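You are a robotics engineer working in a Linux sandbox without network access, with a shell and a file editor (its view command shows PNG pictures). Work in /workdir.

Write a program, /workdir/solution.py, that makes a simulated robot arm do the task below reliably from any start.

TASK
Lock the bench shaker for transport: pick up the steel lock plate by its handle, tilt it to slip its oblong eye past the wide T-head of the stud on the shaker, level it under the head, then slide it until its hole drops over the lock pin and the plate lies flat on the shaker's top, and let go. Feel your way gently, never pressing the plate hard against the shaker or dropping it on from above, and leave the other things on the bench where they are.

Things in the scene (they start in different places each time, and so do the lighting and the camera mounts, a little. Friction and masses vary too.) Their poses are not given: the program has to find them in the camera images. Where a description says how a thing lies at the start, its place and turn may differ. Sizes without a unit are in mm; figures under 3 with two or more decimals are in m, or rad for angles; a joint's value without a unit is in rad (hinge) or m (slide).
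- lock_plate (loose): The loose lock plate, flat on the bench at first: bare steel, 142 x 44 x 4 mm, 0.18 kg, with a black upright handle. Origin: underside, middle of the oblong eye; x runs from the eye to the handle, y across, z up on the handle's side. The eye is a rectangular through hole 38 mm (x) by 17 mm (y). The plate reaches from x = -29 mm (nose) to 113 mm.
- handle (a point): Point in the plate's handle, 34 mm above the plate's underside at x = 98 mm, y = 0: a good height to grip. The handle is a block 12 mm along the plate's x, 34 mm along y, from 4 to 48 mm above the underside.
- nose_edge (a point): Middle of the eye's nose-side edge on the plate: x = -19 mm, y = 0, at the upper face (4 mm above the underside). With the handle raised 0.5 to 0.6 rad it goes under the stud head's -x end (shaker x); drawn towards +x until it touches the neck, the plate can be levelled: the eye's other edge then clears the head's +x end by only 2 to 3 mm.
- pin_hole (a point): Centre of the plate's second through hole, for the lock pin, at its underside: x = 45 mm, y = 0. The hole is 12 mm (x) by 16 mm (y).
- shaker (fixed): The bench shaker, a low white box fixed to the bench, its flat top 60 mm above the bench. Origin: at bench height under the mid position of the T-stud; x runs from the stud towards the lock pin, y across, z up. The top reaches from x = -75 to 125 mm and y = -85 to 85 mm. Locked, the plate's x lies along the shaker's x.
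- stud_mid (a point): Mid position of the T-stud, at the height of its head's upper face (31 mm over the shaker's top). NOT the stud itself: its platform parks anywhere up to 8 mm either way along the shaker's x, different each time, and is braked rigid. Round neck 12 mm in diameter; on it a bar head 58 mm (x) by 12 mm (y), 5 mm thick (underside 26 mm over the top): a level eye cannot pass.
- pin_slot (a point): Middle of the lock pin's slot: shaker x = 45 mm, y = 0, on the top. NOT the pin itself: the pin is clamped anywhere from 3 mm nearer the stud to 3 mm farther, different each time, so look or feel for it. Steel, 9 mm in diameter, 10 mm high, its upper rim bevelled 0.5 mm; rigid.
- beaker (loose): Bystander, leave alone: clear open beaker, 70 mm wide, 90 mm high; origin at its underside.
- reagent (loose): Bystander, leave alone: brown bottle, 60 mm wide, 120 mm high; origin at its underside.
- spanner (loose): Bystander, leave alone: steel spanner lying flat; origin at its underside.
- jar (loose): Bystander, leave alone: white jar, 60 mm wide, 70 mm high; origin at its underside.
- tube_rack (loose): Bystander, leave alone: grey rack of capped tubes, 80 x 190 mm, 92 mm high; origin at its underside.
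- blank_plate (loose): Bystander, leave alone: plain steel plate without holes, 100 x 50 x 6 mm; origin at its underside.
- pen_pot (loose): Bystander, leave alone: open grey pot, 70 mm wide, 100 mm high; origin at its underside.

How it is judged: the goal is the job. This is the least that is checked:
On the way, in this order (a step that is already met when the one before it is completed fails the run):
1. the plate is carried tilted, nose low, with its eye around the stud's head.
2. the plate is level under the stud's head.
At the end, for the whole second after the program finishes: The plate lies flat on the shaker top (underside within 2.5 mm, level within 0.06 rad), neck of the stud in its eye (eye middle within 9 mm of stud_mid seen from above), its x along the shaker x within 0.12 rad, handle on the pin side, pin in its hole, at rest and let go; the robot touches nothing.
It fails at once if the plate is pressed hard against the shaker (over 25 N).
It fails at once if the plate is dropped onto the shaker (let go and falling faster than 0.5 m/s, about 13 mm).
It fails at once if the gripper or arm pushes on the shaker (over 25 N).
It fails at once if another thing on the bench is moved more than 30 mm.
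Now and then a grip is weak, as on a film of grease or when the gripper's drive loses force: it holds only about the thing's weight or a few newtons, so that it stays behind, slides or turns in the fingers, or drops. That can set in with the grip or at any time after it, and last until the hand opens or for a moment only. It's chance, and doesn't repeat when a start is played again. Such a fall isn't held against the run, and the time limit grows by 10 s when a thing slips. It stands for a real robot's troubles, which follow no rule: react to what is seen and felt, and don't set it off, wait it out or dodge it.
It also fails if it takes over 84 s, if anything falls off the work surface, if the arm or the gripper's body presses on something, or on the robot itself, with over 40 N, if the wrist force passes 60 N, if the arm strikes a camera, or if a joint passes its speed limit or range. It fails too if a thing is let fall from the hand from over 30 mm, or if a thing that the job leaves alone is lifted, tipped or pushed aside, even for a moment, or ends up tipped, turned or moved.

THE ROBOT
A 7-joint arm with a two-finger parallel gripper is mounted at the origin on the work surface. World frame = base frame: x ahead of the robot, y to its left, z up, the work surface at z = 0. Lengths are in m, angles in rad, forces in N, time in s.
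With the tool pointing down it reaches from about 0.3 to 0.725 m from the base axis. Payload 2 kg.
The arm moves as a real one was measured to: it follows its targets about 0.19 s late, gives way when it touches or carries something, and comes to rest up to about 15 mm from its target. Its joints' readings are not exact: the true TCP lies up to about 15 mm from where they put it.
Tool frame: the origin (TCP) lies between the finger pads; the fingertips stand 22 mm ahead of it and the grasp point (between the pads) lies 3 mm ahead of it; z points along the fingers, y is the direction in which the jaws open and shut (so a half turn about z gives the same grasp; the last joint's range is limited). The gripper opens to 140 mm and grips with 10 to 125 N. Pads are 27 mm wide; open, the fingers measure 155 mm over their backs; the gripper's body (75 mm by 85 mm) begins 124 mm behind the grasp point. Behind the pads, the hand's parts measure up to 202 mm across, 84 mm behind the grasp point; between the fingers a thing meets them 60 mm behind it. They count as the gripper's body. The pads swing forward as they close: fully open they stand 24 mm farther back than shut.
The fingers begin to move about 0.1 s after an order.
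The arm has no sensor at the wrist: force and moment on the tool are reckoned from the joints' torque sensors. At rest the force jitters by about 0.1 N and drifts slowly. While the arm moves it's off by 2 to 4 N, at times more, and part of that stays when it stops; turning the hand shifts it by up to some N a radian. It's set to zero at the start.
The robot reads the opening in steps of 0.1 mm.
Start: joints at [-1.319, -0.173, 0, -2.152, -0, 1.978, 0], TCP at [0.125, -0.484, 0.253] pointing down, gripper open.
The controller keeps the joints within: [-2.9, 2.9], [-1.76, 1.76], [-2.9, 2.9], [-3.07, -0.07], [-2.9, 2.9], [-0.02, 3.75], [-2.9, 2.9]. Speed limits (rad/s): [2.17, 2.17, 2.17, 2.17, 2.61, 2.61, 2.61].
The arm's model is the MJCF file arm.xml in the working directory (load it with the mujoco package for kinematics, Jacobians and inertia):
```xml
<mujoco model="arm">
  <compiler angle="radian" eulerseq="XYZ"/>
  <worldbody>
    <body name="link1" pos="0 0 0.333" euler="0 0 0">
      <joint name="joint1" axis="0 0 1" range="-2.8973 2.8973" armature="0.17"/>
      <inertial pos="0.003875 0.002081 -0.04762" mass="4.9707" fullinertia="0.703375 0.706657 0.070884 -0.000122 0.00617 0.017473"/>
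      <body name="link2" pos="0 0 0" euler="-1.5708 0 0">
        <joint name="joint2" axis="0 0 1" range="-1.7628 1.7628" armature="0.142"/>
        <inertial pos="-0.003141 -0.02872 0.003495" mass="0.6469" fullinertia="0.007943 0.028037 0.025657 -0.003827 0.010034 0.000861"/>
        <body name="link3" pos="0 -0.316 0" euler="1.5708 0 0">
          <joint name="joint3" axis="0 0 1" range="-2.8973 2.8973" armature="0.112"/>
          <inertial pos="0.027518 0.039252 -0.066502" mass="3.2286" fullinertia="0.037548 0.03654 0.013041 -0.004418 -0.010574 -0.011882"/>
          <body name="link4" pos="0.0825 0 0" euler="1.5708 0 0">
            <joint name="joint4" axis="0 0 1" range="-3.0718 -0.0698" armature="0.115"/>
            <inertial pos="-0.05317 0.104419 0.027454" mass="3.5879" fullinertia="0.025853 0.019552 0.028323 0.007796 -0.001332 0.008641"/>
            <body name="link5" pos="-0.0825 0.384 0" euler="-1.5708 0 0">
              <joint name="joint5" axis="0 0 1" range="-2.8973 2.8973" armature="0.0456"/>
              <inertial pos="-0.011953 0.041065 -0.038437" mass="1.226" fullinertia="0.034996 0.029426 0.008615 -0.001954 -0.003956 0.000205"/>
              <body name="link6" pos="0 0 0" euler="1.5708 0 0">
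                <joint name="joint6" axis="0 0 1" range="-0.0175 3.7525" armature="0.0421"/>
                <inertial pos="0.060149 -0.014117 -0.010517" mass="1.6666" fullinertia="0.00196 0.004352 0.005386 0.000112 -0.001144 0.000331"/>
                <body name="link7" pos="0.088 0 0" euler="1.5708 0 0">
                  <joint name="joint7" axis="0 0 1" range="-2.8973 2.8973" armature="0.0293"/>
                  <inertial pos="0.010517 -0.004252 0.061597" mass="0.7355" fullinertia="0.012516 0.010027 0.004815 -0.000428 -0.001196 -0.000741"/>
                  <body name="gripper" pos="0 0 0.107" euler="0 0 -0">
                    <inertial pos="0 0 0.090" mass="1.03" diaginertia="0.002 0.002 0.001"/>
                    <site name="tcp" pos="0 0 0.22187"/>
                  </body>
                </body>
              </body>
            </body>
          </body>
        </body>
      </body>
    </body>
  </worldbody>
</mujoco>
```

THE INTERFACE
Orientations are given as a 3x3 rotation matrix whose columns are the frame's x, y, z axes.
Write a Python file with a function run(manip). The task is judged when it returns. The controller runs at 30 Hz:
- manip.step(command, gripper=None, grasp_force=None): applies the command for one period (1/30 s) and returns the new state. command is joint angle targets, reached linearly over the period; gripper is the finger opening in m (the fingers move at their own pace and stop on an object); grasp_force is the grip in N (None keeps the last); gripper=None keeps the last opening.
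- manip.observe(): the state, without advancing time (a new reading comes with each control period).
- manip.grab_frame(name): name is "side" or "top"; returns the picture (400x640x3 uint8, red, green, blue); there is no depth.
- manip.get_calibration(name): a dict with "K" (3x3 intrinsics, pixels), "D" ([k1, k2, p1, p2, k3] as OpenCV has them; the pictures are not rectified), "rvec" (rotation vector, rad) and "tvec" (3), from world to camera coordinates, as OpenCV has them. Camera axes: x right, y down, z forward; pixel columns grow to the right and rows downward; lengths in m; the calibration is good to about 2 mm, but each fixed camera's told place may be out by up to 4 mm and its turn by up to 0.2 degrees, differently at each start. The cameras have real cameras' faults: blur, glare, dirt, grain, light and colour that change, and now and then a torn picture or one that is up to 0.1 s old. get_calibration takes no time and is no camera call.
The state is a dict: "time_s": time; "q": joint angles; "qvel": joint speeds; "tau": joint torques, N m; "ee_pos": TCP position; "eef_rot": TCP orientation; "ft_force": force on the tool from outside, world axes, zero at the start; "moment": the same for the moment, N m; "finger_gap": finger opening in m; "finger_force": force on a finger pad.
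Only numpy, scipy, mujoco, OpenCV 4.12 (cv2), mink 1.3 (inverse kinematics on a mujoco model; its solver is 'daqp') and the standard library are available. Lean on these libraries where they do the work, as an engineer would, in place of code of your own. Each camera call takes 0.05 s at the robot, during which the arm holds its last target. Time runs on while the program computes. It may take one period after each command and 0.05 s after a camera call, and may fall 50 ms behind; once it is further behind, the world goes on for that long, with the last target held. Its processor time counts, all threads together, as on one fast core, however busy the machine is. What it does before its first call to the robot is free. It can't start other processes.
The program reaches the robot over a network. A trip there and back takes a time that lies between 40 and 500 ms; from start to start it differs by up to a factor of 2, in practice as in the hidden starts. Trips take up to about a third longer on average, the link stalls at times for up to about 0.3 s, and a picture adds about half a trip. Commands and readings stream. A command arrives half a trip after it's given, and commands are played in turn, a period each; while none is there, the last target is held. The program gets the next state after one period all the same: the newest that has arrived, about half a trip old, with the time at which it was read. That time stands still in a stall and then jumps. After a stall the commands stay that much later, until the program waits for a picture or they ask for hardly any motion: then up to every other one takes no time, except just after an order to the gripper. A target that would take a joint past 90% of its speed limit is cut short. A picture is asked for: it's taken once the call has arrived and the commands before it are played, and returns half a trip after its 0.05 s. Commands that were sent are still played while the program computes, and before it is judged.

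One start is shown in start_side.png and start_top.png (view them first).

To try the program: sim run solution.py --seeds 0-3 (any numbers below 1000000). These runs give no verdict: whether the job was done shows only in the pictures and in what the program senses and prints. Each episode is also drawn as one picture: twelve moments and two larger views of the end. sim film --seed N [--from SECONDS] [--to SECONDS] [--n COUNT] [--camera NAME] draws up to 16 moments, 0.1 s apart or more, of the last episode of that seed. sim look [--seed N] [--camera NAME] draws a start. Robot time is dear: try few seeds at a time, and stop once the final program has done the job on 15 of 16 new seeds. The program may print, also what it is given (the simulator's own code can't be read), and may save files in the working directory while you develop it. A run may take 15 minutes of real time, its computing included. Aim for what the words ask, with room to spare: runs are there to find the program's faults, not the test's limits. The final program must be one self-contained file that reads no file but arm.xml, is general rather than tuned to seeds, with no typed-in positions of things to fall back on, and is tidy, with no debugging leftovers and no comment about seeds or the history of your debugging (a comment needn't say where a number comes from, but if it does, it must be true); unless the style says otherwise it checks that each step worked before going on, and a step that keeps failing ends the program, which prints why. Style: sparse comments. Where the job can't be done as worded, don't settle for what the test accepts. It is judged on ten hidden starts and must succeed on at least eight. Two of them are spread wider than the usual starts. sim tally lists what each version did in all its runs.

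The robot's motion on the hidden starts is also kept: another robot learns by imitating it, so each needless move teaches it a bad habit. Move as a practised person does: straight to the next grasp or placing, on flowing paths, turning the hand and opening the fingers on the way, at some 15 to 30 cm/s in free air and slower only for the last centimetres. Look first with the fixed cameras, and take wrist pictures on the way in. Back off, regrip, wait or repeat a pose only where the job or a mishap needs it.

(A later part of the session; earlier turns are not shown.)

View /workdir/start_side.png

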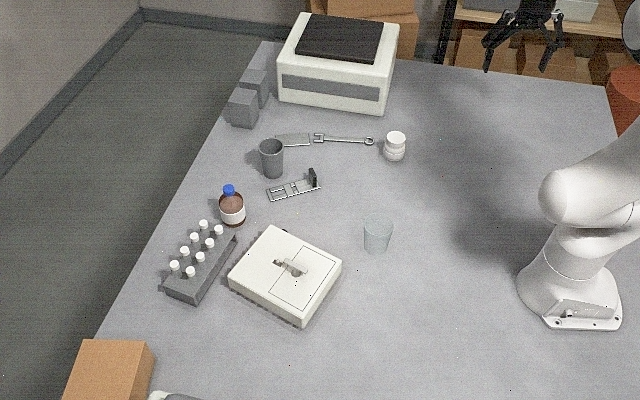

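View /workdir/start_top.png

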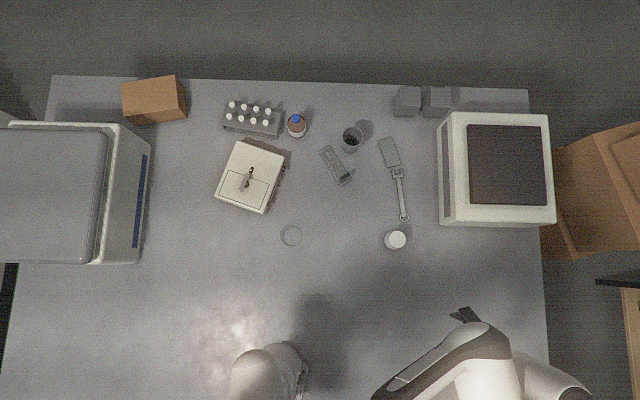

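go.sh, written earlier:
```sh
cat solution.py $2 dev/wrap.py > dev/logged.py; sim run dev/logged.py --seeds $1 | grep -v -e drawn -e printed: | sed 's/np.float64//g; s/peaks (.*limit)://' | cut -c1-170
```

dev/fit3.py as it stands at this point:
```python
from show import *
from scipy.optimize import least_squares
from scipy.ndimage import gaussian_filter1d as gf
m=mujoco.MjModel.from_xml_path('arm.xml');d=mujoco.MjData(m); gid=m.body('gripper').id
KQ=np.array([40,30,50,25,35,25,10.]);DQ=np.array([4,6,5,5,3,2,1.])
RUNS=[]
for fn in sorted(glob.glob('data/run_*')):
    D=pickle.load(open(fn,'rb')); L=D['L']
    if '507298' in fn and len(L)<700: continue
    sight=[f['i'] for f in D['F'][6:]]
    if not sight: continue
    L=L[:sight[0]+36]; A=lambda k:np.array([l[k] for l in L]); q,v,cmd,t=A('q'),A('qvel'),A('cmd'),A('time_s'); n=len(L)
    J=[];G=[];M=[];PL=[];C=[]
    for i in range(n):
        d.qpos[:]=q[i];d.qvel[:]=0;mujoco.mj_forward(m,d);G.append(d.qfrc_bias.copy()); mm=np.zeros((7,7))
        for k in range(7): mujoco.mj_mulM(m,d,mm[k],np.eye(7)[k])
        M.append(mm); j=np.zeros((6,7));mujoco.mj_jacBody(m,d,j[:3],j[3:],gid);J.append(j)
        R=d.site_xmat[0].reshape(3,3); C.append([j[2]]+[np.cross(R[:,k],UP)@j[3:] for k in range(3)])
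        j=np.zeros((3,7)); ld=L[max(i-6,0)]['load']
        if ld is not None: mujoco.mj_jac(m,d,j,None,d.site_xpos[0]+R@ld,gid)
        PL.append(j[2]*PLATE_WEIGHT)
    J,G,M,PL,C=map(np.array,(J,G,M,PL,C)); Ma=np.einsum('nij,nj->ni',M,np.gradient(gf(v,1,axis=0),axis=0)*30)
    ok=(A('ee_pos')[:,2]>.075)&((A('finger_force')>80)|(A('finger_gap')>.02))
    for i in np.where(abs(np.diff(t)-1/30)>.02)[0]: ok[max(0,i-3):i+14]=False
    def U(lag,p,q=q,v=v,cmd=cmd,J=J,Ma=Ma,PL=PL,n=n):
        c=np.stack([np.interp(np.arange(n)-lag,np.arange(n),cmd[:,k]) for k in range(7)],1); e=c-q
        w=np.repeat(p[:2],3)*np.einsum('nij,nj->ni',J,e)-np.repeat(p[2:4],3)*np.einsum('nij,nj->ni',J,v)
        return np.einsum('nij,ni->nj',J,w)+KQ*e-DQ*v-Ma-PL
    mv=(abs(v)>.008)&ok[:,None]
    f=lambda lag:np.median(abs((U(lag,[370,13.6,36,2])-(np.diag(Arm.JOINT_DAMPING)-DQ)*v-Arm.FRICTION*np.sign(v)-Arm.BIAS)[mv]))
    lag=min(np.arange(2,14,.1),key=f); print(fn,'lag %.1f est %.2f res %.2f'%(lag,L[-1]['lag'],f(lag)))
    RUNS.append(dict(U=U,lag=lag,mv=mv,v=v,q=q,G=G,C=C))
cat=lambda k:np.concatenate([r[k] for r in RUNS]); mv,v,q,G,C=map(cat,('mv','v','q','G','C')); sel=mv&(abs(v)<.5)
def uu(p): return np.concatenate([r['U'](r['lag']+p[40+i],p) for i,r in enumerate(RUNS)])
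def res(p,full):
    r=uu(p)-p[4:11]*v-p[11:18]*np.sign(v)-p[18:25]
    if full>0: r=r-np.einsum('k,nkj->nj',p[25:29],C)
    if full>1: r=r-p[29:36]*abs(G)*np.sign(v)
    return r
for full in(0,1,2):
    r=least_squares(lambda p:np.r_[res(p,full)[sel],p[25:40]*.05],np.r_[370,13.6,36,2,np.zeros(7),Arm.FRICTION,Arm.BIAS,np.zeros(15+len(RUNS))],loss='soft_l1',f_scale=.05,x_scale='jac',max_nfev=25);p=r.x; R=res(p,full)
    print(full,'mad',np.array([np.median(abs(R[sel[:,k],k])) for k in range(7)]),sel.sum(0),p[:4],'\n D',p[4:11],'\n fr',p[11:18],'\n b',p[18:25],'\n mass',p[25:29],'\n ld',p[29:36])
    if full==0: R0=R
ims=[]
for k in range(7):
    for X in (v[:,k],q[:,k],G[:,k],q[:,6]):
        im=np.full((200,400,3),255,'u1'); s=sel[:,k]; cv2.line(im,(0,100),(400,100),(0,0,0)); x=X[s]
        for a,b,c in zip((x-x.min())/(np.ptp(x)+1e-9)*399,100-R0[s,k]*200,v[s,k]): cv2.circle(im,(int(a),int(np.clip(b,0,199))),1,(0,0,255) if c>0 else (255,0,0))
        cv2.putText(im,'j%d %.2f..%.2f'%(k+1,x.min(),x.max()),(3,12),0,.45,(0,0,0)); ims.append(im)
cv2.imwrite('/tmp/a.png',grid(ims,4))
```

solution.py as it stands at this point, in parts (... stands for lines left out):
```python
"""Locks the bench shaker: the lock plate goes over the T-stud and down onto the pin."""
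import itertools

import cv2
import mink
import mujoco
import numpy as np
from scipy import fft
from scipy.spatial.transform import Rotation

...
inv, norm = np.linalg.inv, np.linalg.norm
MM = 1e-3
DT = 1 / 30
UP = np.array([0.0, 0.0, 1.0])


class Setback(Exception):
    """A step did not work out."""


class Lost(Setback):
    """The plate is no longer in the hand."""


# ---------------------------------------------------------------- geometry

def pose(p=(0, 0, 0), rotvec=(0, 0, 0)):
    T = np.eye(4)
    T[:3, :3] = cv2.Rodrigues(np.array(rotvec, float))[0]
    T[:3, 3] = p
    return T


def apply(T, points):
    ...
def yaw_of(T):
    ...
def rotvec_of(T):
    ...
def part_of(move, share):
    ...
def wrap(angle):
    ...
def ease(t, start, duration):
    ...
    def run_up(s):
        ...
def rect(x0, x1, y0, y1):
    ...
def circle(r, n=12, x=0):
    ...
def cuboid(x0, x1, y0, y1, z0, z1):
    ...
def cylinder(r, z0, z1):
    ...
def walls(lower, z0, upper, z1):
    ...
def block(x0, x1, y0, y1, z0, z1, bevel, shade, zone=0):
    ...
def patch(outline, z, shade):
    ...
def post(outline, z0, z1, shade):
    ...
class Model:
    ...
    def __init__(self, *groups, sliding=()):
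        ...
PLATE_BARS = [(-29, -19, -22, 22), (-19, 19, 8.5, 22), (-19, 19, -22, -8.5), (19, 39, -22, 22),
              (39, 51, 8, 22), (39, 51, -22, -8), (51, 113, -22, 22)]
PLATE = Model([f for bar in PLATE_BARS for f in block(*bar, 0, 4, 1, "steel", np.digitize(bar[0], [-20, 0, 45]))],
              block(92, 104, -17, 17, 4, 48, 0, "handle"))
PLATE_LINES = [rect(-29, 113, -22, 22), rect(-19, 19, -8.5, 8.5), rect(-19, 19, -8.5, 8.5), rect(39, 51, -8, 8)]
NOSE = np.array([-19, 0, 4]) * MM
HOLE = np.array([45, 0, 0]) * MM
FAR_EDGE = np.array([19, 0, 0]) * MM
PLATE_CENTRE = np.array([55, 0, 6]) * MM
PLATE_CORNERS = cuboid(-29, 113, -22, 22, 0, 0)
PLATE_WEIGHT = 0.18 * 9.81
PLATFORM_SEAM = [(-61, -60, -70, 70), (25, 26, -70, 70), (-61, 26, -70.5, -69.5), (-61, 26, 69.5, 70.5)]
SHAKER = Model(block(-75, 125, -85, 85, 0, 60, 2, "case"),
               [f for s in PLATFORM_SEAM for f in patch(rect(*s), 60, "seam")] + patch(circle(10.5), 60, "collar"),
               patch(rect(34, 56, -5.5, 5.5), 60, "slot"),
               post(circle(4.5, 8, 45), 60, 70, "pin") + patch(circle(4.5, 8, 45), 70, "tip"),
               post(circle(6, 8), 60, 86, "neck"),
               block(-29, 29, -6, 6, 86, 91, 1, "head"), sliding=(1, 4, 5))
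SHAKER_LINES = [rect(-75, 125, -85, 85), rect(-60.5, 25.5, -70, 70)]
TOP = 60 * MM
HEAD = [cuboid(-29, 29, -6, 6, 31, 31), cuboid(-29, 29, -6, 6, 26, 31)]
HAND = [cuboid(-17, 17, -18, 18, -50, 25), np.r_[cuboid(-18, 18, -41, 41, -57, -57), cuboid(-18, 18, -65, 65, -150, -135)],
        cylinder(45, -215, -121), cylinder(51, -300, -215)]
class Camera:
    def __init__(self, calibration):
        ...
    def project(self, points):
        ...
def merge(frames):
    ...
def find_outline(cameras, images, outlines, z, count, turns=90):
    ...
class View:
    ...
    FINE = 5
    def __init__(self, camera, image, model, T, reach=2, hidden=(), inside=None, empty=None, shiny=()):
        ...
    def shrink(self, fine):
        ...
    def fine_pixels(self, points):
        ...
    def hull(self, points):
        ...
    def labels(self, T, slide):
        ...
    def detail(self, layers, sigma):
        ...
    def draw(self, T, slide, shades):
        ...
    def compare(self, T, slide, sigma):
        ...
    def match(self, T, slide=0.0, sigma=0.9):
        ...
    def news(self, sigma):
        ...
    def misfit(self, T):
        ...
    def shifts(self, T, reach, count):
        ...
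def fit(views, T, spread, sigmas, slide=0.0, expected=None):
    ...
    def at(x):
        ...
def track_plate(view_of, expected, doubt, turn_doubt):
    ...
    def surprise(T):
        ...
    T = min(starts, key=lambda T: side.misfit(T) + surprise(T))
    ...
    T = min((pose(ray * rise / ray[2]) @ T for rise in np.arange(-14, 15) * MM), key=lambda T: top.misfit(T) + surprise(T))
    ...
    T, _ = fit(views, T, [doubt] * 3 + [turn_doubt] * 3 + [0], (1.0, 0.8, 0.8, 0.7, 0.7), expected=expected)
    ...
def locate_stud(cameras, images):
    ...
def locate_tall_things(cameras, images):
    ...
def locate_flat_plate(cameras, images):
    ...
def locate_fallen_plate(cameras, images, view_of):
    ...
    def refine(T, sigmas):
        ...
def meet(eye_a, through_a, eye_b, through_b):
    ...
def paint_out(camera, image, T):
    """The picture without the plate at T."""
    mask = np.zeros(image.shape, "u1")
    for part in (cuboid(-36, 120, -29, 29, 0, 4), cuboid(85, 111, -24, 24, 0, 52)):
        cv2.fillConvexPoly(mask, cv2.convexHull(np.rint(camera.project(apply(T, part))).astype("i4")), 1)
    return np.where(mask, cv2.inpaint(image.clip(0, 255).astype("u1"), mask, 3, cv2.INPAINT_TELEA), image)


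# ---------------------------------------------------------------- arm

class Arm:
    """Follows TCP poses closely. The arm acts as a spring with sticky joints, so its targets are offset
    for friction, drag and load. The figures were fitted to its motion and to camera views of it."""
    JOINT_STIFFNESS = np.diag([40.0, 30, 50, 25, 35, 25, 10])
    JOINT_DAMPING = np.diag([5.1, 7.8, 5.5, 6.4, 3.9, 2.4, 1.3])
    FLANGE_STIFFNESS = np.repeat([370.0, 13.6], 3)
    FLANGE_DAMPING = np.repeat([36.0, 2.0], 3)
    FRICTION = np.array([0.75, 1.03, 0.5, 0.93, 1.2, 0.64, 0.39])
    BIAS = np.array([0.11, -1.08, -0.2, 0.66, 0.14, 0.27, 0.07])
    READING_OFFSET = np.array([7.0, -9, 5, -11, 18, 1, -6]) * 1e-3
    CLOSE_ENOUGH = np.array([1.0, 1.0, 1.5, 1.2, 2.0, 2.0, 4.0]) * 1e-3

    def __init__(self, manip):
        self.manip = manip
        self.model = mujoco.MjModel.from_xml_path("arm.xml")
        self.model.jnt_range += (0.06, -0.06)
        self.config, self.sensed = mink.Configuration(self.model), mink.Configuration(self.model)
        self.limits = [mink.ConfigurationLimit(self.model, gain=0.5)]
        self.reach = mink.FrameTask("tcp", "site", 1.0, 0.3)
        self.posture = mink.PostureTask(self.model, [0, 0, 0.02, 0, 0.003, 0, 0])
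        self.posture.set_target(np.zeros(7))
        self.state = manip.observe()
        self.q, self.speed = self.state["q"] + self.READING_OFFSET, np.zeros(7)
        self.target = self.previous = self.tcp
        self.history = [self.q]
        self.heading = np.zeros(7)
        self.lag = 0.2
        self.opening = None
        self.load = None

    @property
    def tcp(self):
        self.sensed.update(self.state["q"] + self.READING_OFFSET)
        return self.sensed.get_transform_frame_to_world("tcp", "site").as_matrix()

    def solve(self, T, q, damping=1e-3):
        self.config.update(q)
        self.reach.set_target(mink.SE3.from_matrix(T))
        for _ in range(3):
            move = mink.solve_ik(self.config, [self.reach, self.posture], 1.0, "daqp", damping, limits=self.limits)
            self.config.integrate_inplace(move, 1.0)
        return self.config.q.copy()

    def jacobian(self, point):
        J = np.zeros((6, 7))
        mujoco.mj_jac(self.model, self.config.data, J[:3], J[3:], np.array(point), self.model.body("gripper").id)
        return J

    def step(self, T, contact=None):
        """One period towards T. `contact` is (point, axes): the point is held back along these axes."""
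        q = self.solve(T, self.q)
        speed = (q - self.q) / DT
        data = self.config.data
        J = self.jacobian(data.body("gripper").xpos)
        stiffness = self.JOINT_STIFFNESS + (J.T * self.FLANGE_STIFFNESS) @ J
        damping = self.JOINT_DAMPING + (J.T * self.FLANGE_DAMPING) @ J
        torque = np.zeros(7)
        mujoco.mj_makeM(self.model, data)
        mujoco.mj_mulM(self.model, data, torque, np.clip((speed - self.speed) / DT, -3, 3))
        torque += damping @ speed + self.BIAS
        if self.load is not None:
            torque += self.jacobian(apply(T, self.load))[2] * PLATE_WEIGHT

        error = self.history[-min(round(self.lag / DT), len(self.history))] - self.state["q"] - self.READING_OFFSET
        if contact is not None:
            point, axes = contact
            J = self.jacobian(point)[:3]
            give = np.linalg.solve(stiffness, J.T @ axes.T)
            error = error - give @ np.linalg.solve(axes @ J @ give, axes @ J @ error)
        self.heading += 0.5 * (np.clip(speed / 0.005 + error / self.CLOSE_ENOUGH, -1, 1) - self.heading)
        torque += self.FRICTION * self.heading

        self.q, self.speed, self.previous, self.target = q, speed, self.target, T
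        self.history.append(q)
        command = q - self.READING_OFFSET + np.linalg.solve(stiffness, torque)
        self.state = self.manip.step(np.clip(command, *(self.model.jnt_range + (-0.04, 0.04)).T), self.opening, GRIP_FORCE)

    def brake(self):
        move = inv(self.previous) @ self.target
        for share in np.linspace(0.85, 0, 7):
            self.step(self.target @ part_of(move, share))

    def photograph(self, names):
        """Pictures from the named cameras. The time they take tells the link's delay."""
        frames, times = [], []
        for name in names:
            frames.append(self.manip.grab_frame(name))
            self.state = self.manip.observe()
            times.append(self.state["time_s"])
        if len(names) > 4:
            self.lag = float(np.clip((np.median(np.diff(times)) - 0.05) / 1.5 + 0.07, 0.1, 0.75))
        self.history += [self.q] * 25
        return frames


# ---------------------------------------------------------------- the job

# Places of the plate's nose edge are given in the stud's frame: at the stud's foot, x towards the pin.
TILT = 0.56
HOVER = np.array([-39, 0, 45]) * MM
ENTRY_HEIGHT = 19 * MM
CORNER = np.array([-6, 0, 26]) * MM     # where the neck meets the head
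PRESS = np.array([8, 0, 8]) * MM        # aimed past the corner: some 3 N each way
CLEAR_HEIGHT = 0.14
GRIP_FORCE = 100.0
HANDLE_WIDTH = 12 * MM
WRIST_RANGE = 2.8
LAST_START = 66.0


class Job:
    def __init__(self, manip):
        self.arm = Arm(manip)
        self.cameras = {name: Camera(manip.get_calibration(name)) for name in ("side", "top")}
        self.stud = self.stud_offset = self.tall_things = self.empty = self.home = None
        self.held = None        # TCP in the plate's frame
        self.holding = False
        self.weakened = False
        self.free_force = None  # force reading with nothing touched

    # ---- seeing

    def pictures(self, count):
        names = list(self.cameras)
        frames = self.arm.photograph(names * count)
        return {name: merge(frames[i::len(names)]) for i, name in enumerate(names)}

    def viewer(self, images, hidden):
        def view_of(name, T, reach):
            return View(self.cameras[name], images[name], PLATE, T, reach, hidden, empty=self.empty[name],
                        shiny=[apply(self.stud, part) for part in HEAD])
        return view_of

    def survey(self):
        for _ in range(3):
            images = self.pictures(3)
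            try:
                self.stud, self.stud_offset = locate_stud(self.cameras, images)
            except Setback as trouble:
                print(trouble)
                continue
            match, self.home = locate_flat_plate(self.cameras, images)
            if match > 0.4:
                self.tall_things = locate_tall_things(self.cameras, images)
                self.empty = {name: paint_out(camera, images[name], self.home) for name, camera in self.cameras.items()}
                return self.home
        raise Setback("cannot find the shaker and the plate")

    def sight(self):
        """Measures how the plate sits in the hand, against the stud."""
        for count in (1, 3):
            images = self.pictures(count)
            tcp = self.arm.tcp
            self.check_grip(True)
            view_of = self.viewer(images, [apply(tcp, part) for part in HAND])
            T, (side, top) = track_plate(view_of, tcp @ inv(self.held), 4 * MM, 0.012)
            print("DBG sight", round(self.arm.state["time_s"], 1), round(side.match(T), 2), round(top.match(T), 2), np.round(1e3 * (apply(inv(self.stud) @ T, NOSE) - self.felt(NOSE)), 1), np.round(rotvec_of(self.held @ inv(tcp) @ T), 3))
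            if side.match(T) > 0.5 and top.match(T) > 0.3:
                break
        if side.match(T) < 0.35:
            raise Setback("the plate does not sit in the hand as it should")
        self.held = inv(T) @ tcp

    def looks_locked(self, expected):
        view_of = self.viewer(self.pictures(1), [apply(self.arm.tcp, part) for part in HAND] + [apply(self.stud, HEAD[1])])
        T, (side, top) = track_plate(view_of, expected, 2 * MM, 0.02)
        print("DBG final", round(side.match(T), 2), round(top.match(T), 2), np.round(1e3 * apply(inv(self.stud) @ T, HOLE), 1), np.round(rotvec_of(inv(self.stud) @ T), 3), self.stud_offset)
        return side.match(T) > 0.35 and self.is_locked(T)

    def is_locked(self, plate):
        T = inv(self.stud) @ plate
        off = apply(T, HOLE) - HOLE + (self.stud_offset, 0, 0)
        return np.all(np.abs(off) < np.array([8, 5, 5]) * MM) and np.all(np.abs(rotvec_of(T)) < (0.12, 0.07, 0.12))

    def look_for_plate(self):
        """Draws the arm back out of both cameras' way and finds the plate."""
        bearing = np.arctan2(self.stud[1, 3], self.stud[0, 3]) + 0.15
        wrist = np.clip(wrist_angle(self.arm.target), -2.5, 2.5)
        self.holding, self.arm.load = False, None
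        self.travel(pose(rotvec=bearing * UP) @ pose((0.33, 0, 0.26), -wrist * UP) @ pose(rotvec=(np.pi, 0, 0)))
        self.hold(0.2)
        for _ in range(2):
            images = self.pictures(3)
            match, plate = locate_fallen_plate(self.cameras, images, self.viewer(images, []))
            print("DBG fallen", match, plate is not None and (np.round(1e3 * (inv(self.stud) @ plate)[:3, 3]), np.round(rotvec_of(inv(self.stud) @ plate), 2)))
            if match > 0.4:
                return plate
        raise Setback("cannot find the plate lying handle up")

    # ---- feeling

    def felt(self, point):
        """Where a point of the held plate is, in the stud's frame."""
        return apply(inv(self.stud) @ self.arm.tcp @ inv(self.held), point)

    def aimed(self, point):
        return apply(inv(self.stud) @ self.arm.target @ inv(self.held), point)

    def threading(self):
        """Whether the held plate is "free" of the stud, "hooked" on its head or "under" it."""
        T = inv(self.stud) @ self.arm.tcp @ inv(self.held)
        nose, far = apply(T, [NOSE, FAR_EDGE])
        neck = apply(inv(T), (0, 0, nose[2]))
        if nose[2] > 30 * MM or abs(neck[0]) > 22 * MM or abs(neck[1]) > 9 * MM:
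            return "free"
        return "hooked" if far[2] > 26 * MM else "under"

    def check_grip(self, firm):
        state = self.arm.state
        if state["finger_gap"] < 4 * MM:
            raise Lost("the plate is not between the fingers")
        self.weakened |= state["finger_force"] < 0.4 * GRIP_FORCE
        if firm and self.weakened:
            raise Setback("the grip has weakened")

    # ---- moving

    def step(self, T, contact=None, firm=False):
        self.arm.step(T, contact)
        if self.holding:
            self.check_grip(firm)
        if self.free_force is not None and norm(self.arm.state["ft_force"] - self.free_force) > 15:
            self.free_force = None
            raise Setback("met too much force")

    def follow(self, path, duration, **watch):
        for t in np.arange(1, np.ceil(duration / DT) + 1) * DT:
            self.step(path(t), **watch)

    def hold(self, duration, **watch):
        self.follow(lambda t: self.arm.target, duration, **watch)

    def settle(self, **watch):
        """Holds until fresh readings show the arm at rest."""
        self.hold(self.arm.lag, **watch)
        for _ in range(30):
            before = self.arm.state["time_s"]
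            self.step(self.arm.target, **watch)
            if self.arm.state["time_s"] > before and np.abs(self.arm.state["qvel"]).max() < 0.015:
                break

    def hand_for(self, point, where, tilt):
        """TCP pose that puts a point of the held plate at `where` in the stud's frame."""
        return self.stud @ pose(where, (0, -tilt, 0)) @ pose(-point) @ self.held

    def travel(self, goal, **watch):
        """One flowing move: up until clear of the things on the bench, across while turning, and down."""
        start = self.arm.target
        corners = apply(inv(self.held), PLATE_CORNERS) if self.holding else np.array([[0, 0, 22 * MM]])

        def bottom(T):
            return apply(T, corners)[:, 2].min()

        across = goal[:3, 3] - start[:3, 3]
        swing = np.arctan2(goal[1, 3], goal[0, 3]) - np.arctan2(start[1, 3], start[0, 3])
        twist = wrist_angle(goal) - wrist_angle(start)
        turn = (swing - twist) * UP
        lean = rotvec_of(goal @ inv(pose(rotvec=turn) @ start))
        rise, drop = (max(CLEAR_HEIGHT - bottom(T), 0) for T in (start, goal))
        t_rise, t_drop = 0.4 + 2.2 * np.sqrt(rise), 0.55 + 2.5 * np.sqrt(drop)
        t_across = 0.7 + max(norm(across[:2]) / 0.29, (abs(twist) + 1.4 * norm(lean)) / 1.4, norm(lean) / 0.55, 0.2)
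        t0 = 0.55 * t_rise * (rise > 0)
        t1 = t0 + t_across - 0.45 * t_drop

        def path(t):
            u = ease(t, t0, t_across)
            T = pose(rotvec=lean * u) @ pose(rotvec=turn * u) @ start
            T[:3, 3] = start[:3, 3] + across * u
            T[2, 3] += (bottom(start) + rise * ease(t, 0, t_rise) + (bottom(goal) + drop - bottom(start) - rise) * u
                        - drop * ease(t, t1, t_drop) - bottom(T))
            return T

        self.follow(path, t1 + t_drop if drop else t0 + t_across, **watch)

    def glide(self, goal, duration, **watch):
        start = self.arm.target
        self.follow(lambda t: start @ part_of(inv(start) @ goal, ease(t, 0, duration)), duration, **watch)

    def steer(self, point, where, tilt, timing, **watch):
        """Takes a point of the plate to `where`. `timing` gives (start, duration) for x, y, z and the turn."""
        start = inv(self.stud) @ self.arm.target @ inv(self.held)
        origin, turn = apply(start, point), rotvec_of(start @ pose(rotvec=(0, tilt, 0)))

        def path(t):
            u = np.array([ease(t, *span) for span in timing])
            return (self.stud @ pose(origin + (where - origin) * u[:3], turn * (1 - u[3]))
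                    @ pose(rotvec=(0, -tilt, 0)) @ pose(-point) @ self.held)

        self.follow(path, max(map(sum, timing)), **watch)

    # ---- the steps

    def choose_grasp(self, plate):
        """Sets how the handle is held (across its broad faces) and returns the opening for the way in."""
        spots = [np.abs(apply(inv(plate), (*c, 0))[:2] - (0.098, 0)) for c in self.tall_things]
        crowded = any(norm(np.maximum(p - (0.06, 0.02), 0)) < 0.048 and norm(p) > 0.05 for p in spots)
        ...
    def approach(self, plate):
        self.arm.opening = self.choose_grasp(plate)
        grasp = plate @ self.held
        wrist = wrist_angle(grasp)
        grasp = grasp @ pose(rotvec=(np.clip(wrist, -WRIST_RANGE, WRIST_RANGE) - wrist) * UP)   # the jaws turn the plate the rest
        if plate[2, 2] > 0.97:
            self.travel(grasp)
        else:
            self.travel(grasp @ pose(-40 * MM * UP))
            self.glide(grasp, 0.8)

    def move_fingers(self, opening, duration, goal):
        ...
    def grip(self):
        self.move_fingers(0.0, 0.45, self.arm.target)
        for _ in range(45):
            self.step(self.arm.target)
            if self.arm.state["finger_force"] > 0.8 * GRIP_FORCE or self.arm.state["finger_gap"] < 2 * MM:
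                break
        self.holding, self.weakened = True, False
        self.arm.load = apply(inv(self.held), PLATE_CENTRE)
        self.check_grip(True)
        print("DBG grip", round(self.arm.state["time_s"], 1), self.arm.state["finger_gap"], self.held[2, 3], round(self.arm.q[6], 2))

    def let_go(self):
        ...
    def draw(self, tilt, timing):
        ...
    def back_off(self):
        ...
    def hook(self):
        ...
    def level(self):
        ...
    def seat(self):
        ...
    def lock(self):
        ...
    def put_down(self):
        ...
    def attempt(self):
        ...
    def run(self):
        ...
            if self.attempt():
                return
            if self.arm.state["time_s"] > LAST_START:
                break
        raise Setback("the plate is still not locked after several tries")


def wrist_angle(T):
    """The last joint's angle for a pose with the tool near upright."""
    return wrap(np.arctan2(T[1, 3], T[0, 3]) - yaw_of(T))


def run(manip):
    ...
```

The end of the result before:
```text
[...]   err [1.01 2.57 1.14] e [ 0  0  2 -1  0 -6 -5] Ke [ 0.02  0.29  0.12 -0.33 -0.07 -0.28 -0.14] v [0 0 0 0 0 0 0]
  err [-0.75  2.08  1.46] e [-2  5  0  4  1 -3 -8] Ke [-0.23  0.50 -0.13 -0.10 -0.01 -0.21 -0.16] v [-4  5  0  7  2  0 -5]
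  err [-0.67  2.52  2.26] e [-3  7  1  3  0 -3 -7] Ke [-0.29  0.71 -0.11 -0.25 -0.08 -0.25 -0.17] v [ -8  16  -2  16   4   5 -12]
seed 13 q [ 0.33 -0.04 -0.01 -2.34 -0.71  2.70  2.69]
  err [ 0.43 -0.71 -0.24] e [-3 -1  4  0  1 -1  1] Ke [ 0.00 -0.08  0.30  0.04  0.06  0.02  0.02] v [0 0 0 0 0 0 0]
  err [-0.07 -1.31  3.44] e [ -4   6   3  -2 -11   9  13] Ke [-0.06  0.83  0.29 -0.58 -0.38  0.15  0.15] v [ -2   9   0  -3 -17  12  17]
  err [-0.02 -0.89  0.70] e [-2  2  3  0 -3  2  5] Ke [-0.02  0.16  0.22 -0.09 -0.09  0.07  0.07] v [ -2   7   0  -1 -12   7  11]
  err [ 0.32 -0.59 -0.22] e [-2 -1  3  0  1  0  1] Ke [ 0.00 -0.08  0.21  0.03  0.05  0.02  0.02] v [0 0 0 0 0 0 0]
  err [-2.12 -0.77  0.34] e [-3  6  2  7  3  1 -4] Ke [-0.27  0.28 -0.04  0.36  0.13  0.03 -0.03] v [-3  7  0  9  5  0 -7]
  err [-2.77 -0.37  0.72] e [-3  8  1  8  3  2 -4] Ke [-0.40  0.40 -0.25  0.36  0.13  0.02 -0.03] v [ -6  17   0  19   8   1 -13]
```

```bash
cd /workdir; python - <<'E'
s=open('dev/fit3.py').read()
s=s.replace("for fn in sorted(glob.glob('data/run_*')):\n    D=pickle.load(open(fn,'rb')); L=D['L']","for fn in sorted(glob.glob('data/run_*')+glob.glob('data/id_*')):\n    D=pickle.load(open(fn,'rb'))\n    if 'id_' in fn: D=dict(L=[dict(l,load=None,lag=0,finger_force=100) for l in D[0]],F=[dict(i=900)]*7)\n    L=D['L']").replace("sight[0]+36","sight[0]+58")
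s=s[:s.index("cat=lambda")]+'''
cat=lambda k:np.concatenate([r[k] for r in RUNS]); mv,v,q,G,C=map(cat,('mv','v','q','G','C')); sel=mv&(abs(v).max(1)<.25)[:,None]
for KX in([370,13.6,36,2],[400,15,37,2]):
  u=np.concatenate([r['U'](r['lag'],KX) for r in RUNS])-(np.diag(Arm.JOINT_DAMPING)-DQ)*v
  res=lambda p:u-p[:7]*np.sign(v)-p[7:14]-np.einsum('k,nkj->nj',p[14:18],C)
  for w in(100,.1):
    p=least_squares(lambda p:np.r_[res(p)[sel],p[14:18]*w],np.zeros(18),loss='soft_l1',f_scale=.04).x; R=res(p)
    print(KX,'mad',np.array([np.median(abs(R[sel[:,k],k])) for k in range(7)]),(sel&(v>0)).sum(0),(sel&(v<0)).sum(0),'\\n fr',p[:7],'\\n b',p[7:14],'\\n mass',p[14:])
'''
open('dev/fit5.py','w').write(s)
E
python dev/fit5.py | tail -16
```

```text
[370, 13.6, 36, 2] mad [0.057 0.073 0.055 0.061 0.023 0.027 0.009] [381 699  18 355 136 678 582] [379 240 114 519 400 108 299] 
 fr [0.671 1.018 0.412 0.906 1.184 0.629 0.39 ] 
 b [ 0.016 -1.017 -0.128  0.617  0.075  0.196  0.025] 
 mass [ 0.    -0.156 -0.034  0.   ]
[370, 13.6, 36, 2] mad [0.057 0.071 0.054 0.062 0.017 0.021 0.01 ] [381 699  18 355 136 678 582] [379 240 114 519 400 108 299] 
 fr [0.671 1.019 0.415 0.907 1.182 0.629 0.39 ] 
 b [ 0.016 -0.832 -0.129  0.443  0.092  0.146  0.025] 
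 mass [ 0.268 -0.149 -0.058  0.119]
[400, 15, 37, 2] mad [0.084 0.081 0.079 0.05  0.026 0.03  0.007] [381 699  18 355 136 678 582] [379 240 114 519 400 108 299] 
 fr [0.706 1.074 0.497 0.958 1.192 0.635 0.405] 
 b [ 0.028 -1.099 -0.073  0.683  0.082  0.219  0.023] 
 mass [-0.    -0.167 -0.027  0.003]
[400, 15, 37, 2] mad [0.084 0.069 0.077 0.06  0.019 0.02  0.008] [381 699  18 355 136 678 582] [379 240 114 519 400 108 299] 
 fr [0.706 1.074 0.502 0.957 1.19  0.632 0.404] 
 b [ 0.028 -1.047 -0.076  0.625  0.115  0.187  0.024] 
 mass [-0.045 -0.157 -0.059  0.187]
```

```bash
cd /workdir; python - <<'E'
s=open('solution.py').read()
s=s.replace("[0.75, 1.03, 0.5, 0.93, 1.2, 0.64, 0.39]","[0.68, 1.03, 0.43, 0.91, 1.18, 0.63, 0.39]")
s=s.replace("""    BIAS = np.array([0.11, -1.08, -0.2, 0.66, 0.14, 0.27, 0.07])
""","""    BIAS = np.array([0.02, -0.83, -0.13, 0.44, 0.09, 0.15, 0.025])
    HAND_WEIGHT, HAND_MOMENT = 0.27, np.array([-0.15, -0.058, 0.12])    # what the controller leaves out, at the flange
""")
s=s.replace("""        torque += damping @ speed + self.BIAS
""","""        torque += damping @ speed + self.BIAS + np.r_[self.HAND_WEIGHT * UP, np.cross(T[:3, :3] @ self.HAND_MOMENT, UP)] @ J
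""")
s=s.replace('''class Lost(Setback):
    """The plate is no longer in the hand."""
''','''class Lost(Setback):
    """The plate is no longer in the hand."""


class Blocked(Setback):
    """Something is pushing back too hard."""
''')
s=s.replace("import itertools\n","import itertools\nfrom collections import deque\n")
s=s.replace("PRESS = np.array([8, 0, 8]) * MM        # aimed past the corner: some 3 N each way","PRESS = np.array([8, 0, 10]) * MM       # aimed past the corner: 3 to 4 N each way")
s=s.replace("GRIP_FORCE = 100.0\n","GRIP_FORCE = 100.0\nFORCE_LIMIT = 16.0\n")
s=s.replace('''        self.holding = False
        self.weakened = False
        self.free_force = None  # force reading with nothing touched
''','''        self.holding = False
        self.threading = "free"  # of the stud, or "hooked" on its head, or "under" it
        self.recent = deque([self.arm.state], maxlen=4)
        self.free_force = None  # force reading with nothing touched
''')
s=s.replace("            self.check_grip(True)\n            view_of","            self.check(firm=True)\n            view_of")
s=s.replace("        self.holding, self.arm.load = False, None\n        self.travel(pose(rotvec=bearing","        self.travel(pose(rotvec=bearing")
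a=s.index("    def threading(self):"); b=s.index("    def follow(self")
s=s[:a]+'''    def check(self, firm):
        """Raises if the plate is gone, the force is high or, where it must be `firm`, the grip is weak."""
        self.recent.append(self.arm.state)
        if self.holding and self.arm.state["finger_gap"] < 4 * MM:
            self.holding, self.arm.load = False, None
            raise Lost("the plate is not between the fingers")
        if self.free_force is not None and min(norm(s["ft_force"] - self.free_force) for s in self.recent) > FORCE_LIMIT:
            raise Blocked("met too much force")
        if firm and max(s["finger_force"] for s in self.recent) < 0.7 * GRIP_FORCE:
            raise Setback("the grip has weakened")

    def zero_force(self):
        self.free_force = np.median([s["ft_force"] for s in self.recent], 0)

    # ---- moving

    def step(self, T, contact=None, firm=False):
        self.arm.step(T, contact)
        self.check(firm)

'''+s[b:]
s=s.replace("""        start = self.arm.target
        corners =""","""        self.zero_force()
        start = self.arm.target
        corners =""")
a=s.index("    def steer(self"); b=s.index("    # ---- the steps")
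s=s[:a]+'''    def steer(self, point, legs, tilt, turn_time=(0, 0.5), **watch):
        """Takes a point of the plate through places (place, start, duration), the legs overlapping in time."""
        start = inv(self.stud) @ self.arm.target @ inv(self.held)
        places = np.array([apply(start, point)] + [leg[0] for leg in legs])
        turn = rotvec_of(start @ pose(rotvec=(0, tilt, 0)))

        def path(t):
            where = places[0] + np.array([ease(t, *leg[1:]) for leg in legs]) @ np.diff(places, axis=0)
            return (self.stud @ pose(where, turn * (1 - ease(t, *turn_time)))
                    @ pose(rotvec=(0, -tilt, 0)) @ pose(-point) @ self.held)

        self.follow(path, max(sum(turn_time), *(sum(leg[1:]) for leg in legs)), **watch)

'''+s[b:]
s=s.replace("""        self.arm.opening = self.choose_grasp(plate)
""","""        self.threading = threading_of(inv(self.stud) @ plate)
        self.arm.opening = self.choose_grasp(plate)
""")
a=s.index("        self.holding, self.weakened = True, False"); b=s.index("def wrist_angle")
s=s[:a]+'''        self.holding, self.arm.load = True, apply(inv(self.held), PLATE_CENTRE)
        self.check(firm=True)
        print("DBG grip", round(self.arm.state["time_s"], 1), self.threading, round(self.arm.state["finger_gap"], 4), round(self.held[2, 3], 3), round(self.arm.q[6], 2))

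    def let_go(self):
        self.holding, self.arm.load, self.free_force = False, None, None
        self.arm.opening = HANDLE_WIDTH
        self.move_fingers(HANDLE_WIDTH + 24 * MM, 0.45, self.arm.tcp)

    def in_corner(self, aim):
        """Whether both the neck and the head have stopped the nose edge short of its aim."""
        self.settle()
        short = (aim - self.felt(NOSE))[[0, 2]]
        print("DBG draw", round(self.arm.state["time_s"], 1), np.round(self.felt(NOSE) * 1e3, 1), round(self.arm.q[6], 2))
        return np.all(short > 3 * MM) and np.all(self.felt(NOSE)[[0, 2]] > CORNER[[0, 2]] - 10 * MM)

    def hook(self):
        """From above the head: the eye goes down around its end, then the nose is drawn in under it."""
        aim = CORNER + PRESS
        for aside in (0, 0, 2.5 * MM, -2.5 * MM):
            self.hold(0.3, firm=True)
            self.sight()
            self.zero_force()
            self.threading = "hooked"
            self.steer(NOSE, [((HOVER[0], aside, self.aimed(NOSE)[2]), 0, 0.5), ((HOVER[0], aside, ENTRY_HEIGHT), 0.2, 1.0),
                              ((-13 * MM, aside, ENTRY_HEIGHT), 0.9, 0.9), ((aim[0], 0, ENTRY_HEIGHT), 1.35, 1.0),
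                              (aim, 1.8, 1.0)], TILT)
            if self.in_corner(aim):
                return
            print("The eye missed the head.")
            self.unhook()
        raise Setback("the eye does not go over the head")

    def unhook(self):
        if self.aimed(FAR_EDGE)[2] - self.aimed(NOSE)[2] < 14 * MM:
            self.steer(NOSE, [(self.aimed(NOSE), 0, 1.8)], TILT, (0, 1.8))
        if self.aimed(NOSE)[0] > HOVER[0] + 4 * MM:
            self.steer(NOSE, [((self.aimed(NOSE)[0], 0, ENTRY_HEIGHT + 2 * MM), 0, 0.5),
                              ((HOVER[0], 0, ENTRY_HEIGHT + 2 * MM), 0.1, 1.0)], TILT)
        self.steer(NOSE, [(HOVER, 0, 0.7)], TILT)
        self.threading = "free"

    def regain_corner(self):
        """Back to the corner, with a plate that was gripped on the stud."""
        self.zero_force()
        aim = CORNER + 1.5 * PRESS
        x, _, z = self.aimed(NOSE)
        clear = (min(x, -11 * MM), 0, 21 * MM)
        if self.threading == "hooked":
            self.steer(NOSE, [(clear, 0.2, 1.0), ((aim[0], 0, clear[2]), 1.0, 1.5), (aim, 2.0, 1.0)], TILT, (0, 1.2))
        else:
            self.steer(NOSE, [((x, 0, max(z, 22 * MM)), 0, 0.8), ((x, 0, aim[2]), 1.0, 1.2), (aim, 1.5, 1.4)], 0, (0.3, 1.2))
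        if not self.in_corner(aim):
            raise Setback("the nose does not meet the neck and the head")
        self.held = self.anchored()

    def anchored(self):
        """The hold on the plate, given that its nose edge is in the corner now."""
        T = inv(self.stud) @ self.arm.tcp @ inv(self.held)
        return pose(((apply(T, NOSE) - CORNER) * [1, 0, 1]) @ T[:3, :3]) @ self.held

    def level(self):
        """Lowers the handle while the nose edge stays pressed into the corner."""
        contact = apply(self.stud, CORNER), self.stud[:3, [0, 2]].T
        self.steer(NOSE, [(CORNER + PRESS, 0, 0.6)], 0, (0, 2.2), contact=contact)
        self.settle(contact=contact)
        print("DBG level", round(self.arm.state["time_s"], 1), np.round(self.felt(NOSE) * 1e3, 1), np.round(self.felt(FAR_EDGE) * 1e3, 1))
        if self.felt(FAR_EDGE)[2] - self.felt(NOSE)[2] > -2 * MM:
            raise Setback("the plate does not come level")
        self.threading, self.held = "under", self.anchored()

    def seat(self):
        """From the corner: lays the plate on the pin and slides it until the hole drops over."""
        slot = HOLE[0] - self.stud_offset
        x, height = min(self.felt(HOLE)[0] - MM, slot + 7 * MM), 3.5 * MM
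        self.steer(HOLE, [((x, 0, 13 * MM), 0, 0.9), ((x, 0, height), 0.5, 0.9)], 0, firm=True)
        contact = apply(self.stud, (x, 0, height)), UP[None]
        t = 0.0
        while t < self.arm.lag or self.felt(HOLE)[2] > 7 * MM:
            t += DT
            x -= 0.01 * ease(t, 0, 0.3) * DT
            if x < slot - 10 * MM - 0.012 * (self.arm.lag + 0.6):
                raise Setback("the hole does not find the pin")
            self.step(self.hand_for(HOLE, np.array([x, 0, height]), 0), contact, firm=True)
        print("DBG drop", round(self.arm.state["time_s"], 1), np.round(self.felt(HOLE) * 1e3, 1), round(x * 1e3, 1), round(slot * 1e3, 1))
        x = self.felt(HOLE)[0]
        self.steer(HOLE, [((x, 0, height), 0, 0.35), ((x, 0, -4 * MM), 0, 0.8)], 0)
        self.settle()
        print("DBG down", round(self.arm.state["time_s"], 1), np.round(self.felt(HOLE) * 1e3, 1))
        if self.felt(HOLE)[2] > 5.5 * MM:
            raise Setback("the plate does not go down over the pin")

    def lock(self):
        """Locks the gripped plate from wherever it is, lets go, and tells whether it looks right."""
        if self.threading == "free":
            self.travel(self.hand_for(NOSE, HOVER, TILT), firm=True)
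            self.hook()
        else:
            self.regain_corner()
        if self.threading == "hooked":
            self.level()
        self.seat()
        plate = self.arm.tcp @ inv(self.held)
        self.let_go()
        self.glide(pose(0.07 * UP) @ self.arm.target, 0.9)
        self.hold(0.1)
        return self.looks_locked(plate)

    def put_down(self):
        """Rests the plate and opens the hand around its handle, for a fresh grip."""
        if self.threading == "hooked":
            self.unhook()
        if self.threading == "under":
            rest = self.hand_for(NOSE, np.array([min(self.felt(NOSE)[0], -8 * MM), 0, 12 * MM]), 0)
        else:
            beside_stud = self.stud @ pose((-self.stud_offset - 10 * MM, -50 * MM, 0))
            now = self.arm.target
            rest = min((T @ self.held for T in (self.home, beside_stud)), key=lambda T: norm((T - now)[:2, 3]))
            if norm((rest - now)[:2, 3]) > 20 * MM or norm(rotvec_of(inv(rest) @ now)) > 0.3:
                self.travel(pose(20 * MM * UP) @ rest)
            elif now[2, 3] > rest[2, 3] + 30 * MM:
                self.glide(pose(20 * MM * UP) @ rest, 0.3 + 2.5 * np.sqrt(now[2, 3] - rest[2, 3]))
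        self.glide(pose(-3 * MM * UP) @ rest, 0.9)
        self.settle()
        self.let_go()
        self.glide(rest, 0.3)

    def recover(self, trouble):
        """Stops and, if the plate is still held, puts it down. True if the open hand is then around the handle."""
        for first in (True, False):
            print(f"Setback: {trouble}.", "DBG", round(self.arm.state["time_s"], 1))
            self.arm.brake()
            if isinstance(trouble, Blocked):
                self.arm.give_way()
            if not (self.holding and first):
                break
            try:
                self.put_down()
                return True
            except Setback as more:
                trouble = more
        if self.holding:
            self.let_go()
        return False

    def run(self):
        plate, at_handle = self.survey(), False
        for _ in range(6):
            try:
                if not at_handle:
                    self.approach(plate)
                self.grip()
                if self.lock():
                    return
                print("The plate does not look locked.")
                at_handle = False
            except Setback as trouble:
                at_handle = self.recover(trouble)
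            if not at_handle:
                plate = self.look_for_plate()
                if self.is_locked(plate):
                    return
            if self.arm.state["time_s"] > LAST_START:
                break
        raise Setback("the plate is still not locked after several tries")


def threading_of(T):
    """How a plate at T, in the stud's frame, is caught on the stud."""
    nose, far = apply(T, [NOSE, FAR_EDGE])
    neck = apply(inv(T), (0, 0, min(nose[2], far[2])))
    if nose[2] > 31 * MM or abs(neck[0]) > 24 * MM or abs(neck[1]) > 12 * MM:
        return "free"
    return "hooked" if far[2] > 26 * MM else "under"


'''+s[b:]
s=s.replace('''    def photograph(self''','''    def give_way(self):
        start, move = self.target, inv(self.target) @ self.tcp
        for t in np.arange(1, 12 + self.lag / DT) * DT:
            self.step(start @ part_of(move, ease(t, 0, 0.35)))

    def photograph(self''')
s=s.replace('''        self.arm.opening = self.choose_grasp(plate)
''','''        self.arm.opening = self.choose_grasp(plate)
        if self.threading == "free" and plate[2, 2] > 0.99 and abs(plate[2, 3]) < 6 * MM:
            self.home = plate
''')
open('solution.py','w').write(s)
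E
sh go.sh 2; sh go.sh 9; sh go.sh 12;  sh go.sh 14-18
```

```text
seed 2: ran (23.72 s, 1.25 s of it while the program computed)
   {'wrist_N': 7.81, 'joint_speed': 0.56}
    DBG grip 6.0 free 0.0082 0.043 -0.09
    DBG sight 10.8 0.82 0.89 [3.1 5.5 0.6] [ 0.004 -0.006 -0.006]
    DBG draw 14.0 [-7.4 -1.4 27.1] 2.72
    DBG level 16.5 [-6.3 -2.  26.8] [31.6 -2.  22.1]
    DBG drop 19.1 [40.2  0.3  4.7] 37.3 41.7
    DBG down 20.2 [41.5  1.2 -0.2]
    DBG final 0.88 0.54 [41.7  1.7 -0.1] [ 0.009 -0.007  0.003] 0.0033472175012537546
    The shaker is locked.
    key 530409
1 run
seed 9: ran (23.79 s, 1.16 s of it while the program computed)
   {'wrist_N': 8.5, 'joint_speed': 0.36}
    DBG grip 6.5 free 0.0082 0.043 -0.6
    DBG sight 10.6 0.88 0.64 [ 3.2 -2.5 -1.4] [-0.001 -0.012  0.003]
    DBG draw 13.9 [-7.5 -0.4 26.7] -1.48
    DBG level 16.4 [-7.2 -0.5 26.2] [30.7 -0.5 21.3]
    DBG drop 19.0 [39.4 -0.6  6.3] 34.7 38.1
    DBG down 20.1 [41.  -0.4 -0.1]
    DBG final 0.84 0.76 [40.8 -0.3 -0.1] [ 0.011 -0.004 -0.   ] 0.006928663113698705
    The shaker is locked.
    key 532673
1 run
seed 12: ran (23.32 s, 1.32 s of it while the program computed)
   {'wrist_N': 6.91, 'joint_speed': 0.37}
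    DBG grip 6.2 free 0.0084 0.043 -0.88
    DBG sight 10.2 0.94 0.94 [-0.  -0.1  0.4] [ 0.003 -0.006 -0.006]
    DBG draw 13.5 [-7.1 -0.1 27.3] -0.35
    DBG level 15.9 [-5.2 -0.8 28.4] [32.7 -0.8 23.8]
    DBG drop 18.8 [48.   0.7  6.4] 43.9 50.3
    DBG down 19.8 [49.2  1.2 -0.6]
    DBG final 0.78 0.79 [49.   1.8  0.1] [ 0.007 -0.004  0.002] -0.005256170664665118
    The shaker is locked.
    key 535658
1 run
seed 14: ran (23.47 s, 1.24 s of it while the program computed)
   {'wrist_N': 6.56, 'joint_speed': 0.38}
    DBG grip 6.3 free 0.0083 0.043 0.33
    DBG sight 10.5 0.95 0.67 [-2.1  1.1  0.7] [ 0.01   0.    -0.006]
    DBG draw 13.8 [-7.6 -0.3 27.9] 1.55
    DBG level 16.2 [-6.  -0.5 29.4] [31.9 -0.6 24.6]
    DBG drop 18.9 [44.8  0.2  6.2] 40.7 44.7
    DBG down 19.9 [45.9  0.2 -0.6]
    DBG final 0.83 0.67 [46.3  0.2  1.2] [ 0.003 -0.015  0.008] 0.00031161806694737814
    The shaker is locked.
    key 522583
seed 15: ran (23.42 s, 1.32 s of it while the program computed)
   {'wrist_N': 6.58, 'joint_speed': 0.6}
    DBG grip 6.1 free 0.0084 0.043 -2.54
    DBG sight 10.6 0.93 0.92 [-2.9 -2.4  0. ] [ 0.002 -0.005 -0.006]
    DBG draw 13.9 [-6.7 -0.1 27. ] -0.29
    DBG level 16.3 [-4.8 -0.6 29.1] [33.1 -0.6 24.6]
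    DBG drop 18.9 [51.2  0.8  6.9] 46.6 51.5
    DBG down 19.9 [52.4  0.5  0. ]
    DBG final 0.75 0.63 [52.9 -0.  -0.2] [ 0.006 -0.002 -0.   ] -0.006545079416393094
    The shaker is locked.
    key 527789
seed 16: ran (23.32 s, 1.34 s of it while the program computed)
   {'wrist_N': 7.26, 'joint_speed': 0.55}
    DBG grip 6.6 free 0.0084 0.043 -0.1
    DBG sight 10.7 0.96 0.91 [-1.5 -1.4  0.2] [ 0.002 -0.003 -0.001]
    DBG draw 14.0 [-7.6 -1.7 26.8] -0.66
    DBG level 16.4 [-5.8 -2.2 28.1] [32.1 -2.  23.4]
    DBG drop 18.7 [53.6 -0.   6.9] 48.9 53.0
    DBG down 19.8 [54.9  0.7 -0.7]
    DBG final 0.71 0.82 [54.7  1.   0.1] [-0.016  0.004 -0.003] -0.008
    The shaker is locked.
    key 521941
seed 17: ran (23.37 s, 1.3 s of it while the program computed)
   {'wrist_N': 7.27, 'joint_speed': 0.41}
    DBG grip 5.4 free 0.0077 0.049 0.54
    DBG sight 10.1 0.84 0.85 [-1.7 -0.2 -1.7] [-0.006 -0.002  0.003]
    DBG draw 13.4 [-7.4 -1.5 26.8] -0.82
    DBG level 15.8 [-5.8 -1.8 28.8] [32.2 -1.7 24.1]
    DBG drop 18.7 [45.4  0.4  6.8] 40.2 46.6
    DBG down 19.8 [46.7  0.5 -0.6]
    DBG final 0.86 0.72 [47.6  1.3  0.1] [-0.015 -0.003 -0.005] -0.0015767949401284125
    The shaker is locked.
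    key 527920
seed 18: ran (24.58 s, 1.53 s of it while the program computed)
   {'wrist_N': 7.19, 'joint_speed': 0.56}
    DBG grip 6.9 free 0.0081 0.043 -2.55
    DBG sight 11.5 0.79 0.83 [-0.6 -0.9 -1.4] [-0.007 -0.017  0.001]
    DBG draw 14.8 [-7.1 -0.5 26.4] -0.36
    DBG level 17.3 [-5.7 -1.  28. ] [32.2 -1.  23.4]
    DBG drop 19.8 [45.8  0.6  6. ] 41.4 43.4
    DBG down 20.9 [46.8  1.1  1.1]
    DBG final 0.63 0.81 [47.   1.4 -1.1] [-0.018 -0.006 -0.005] 0.0015704543237076473
    The shaker is locked.
    key 530787
5 run
```

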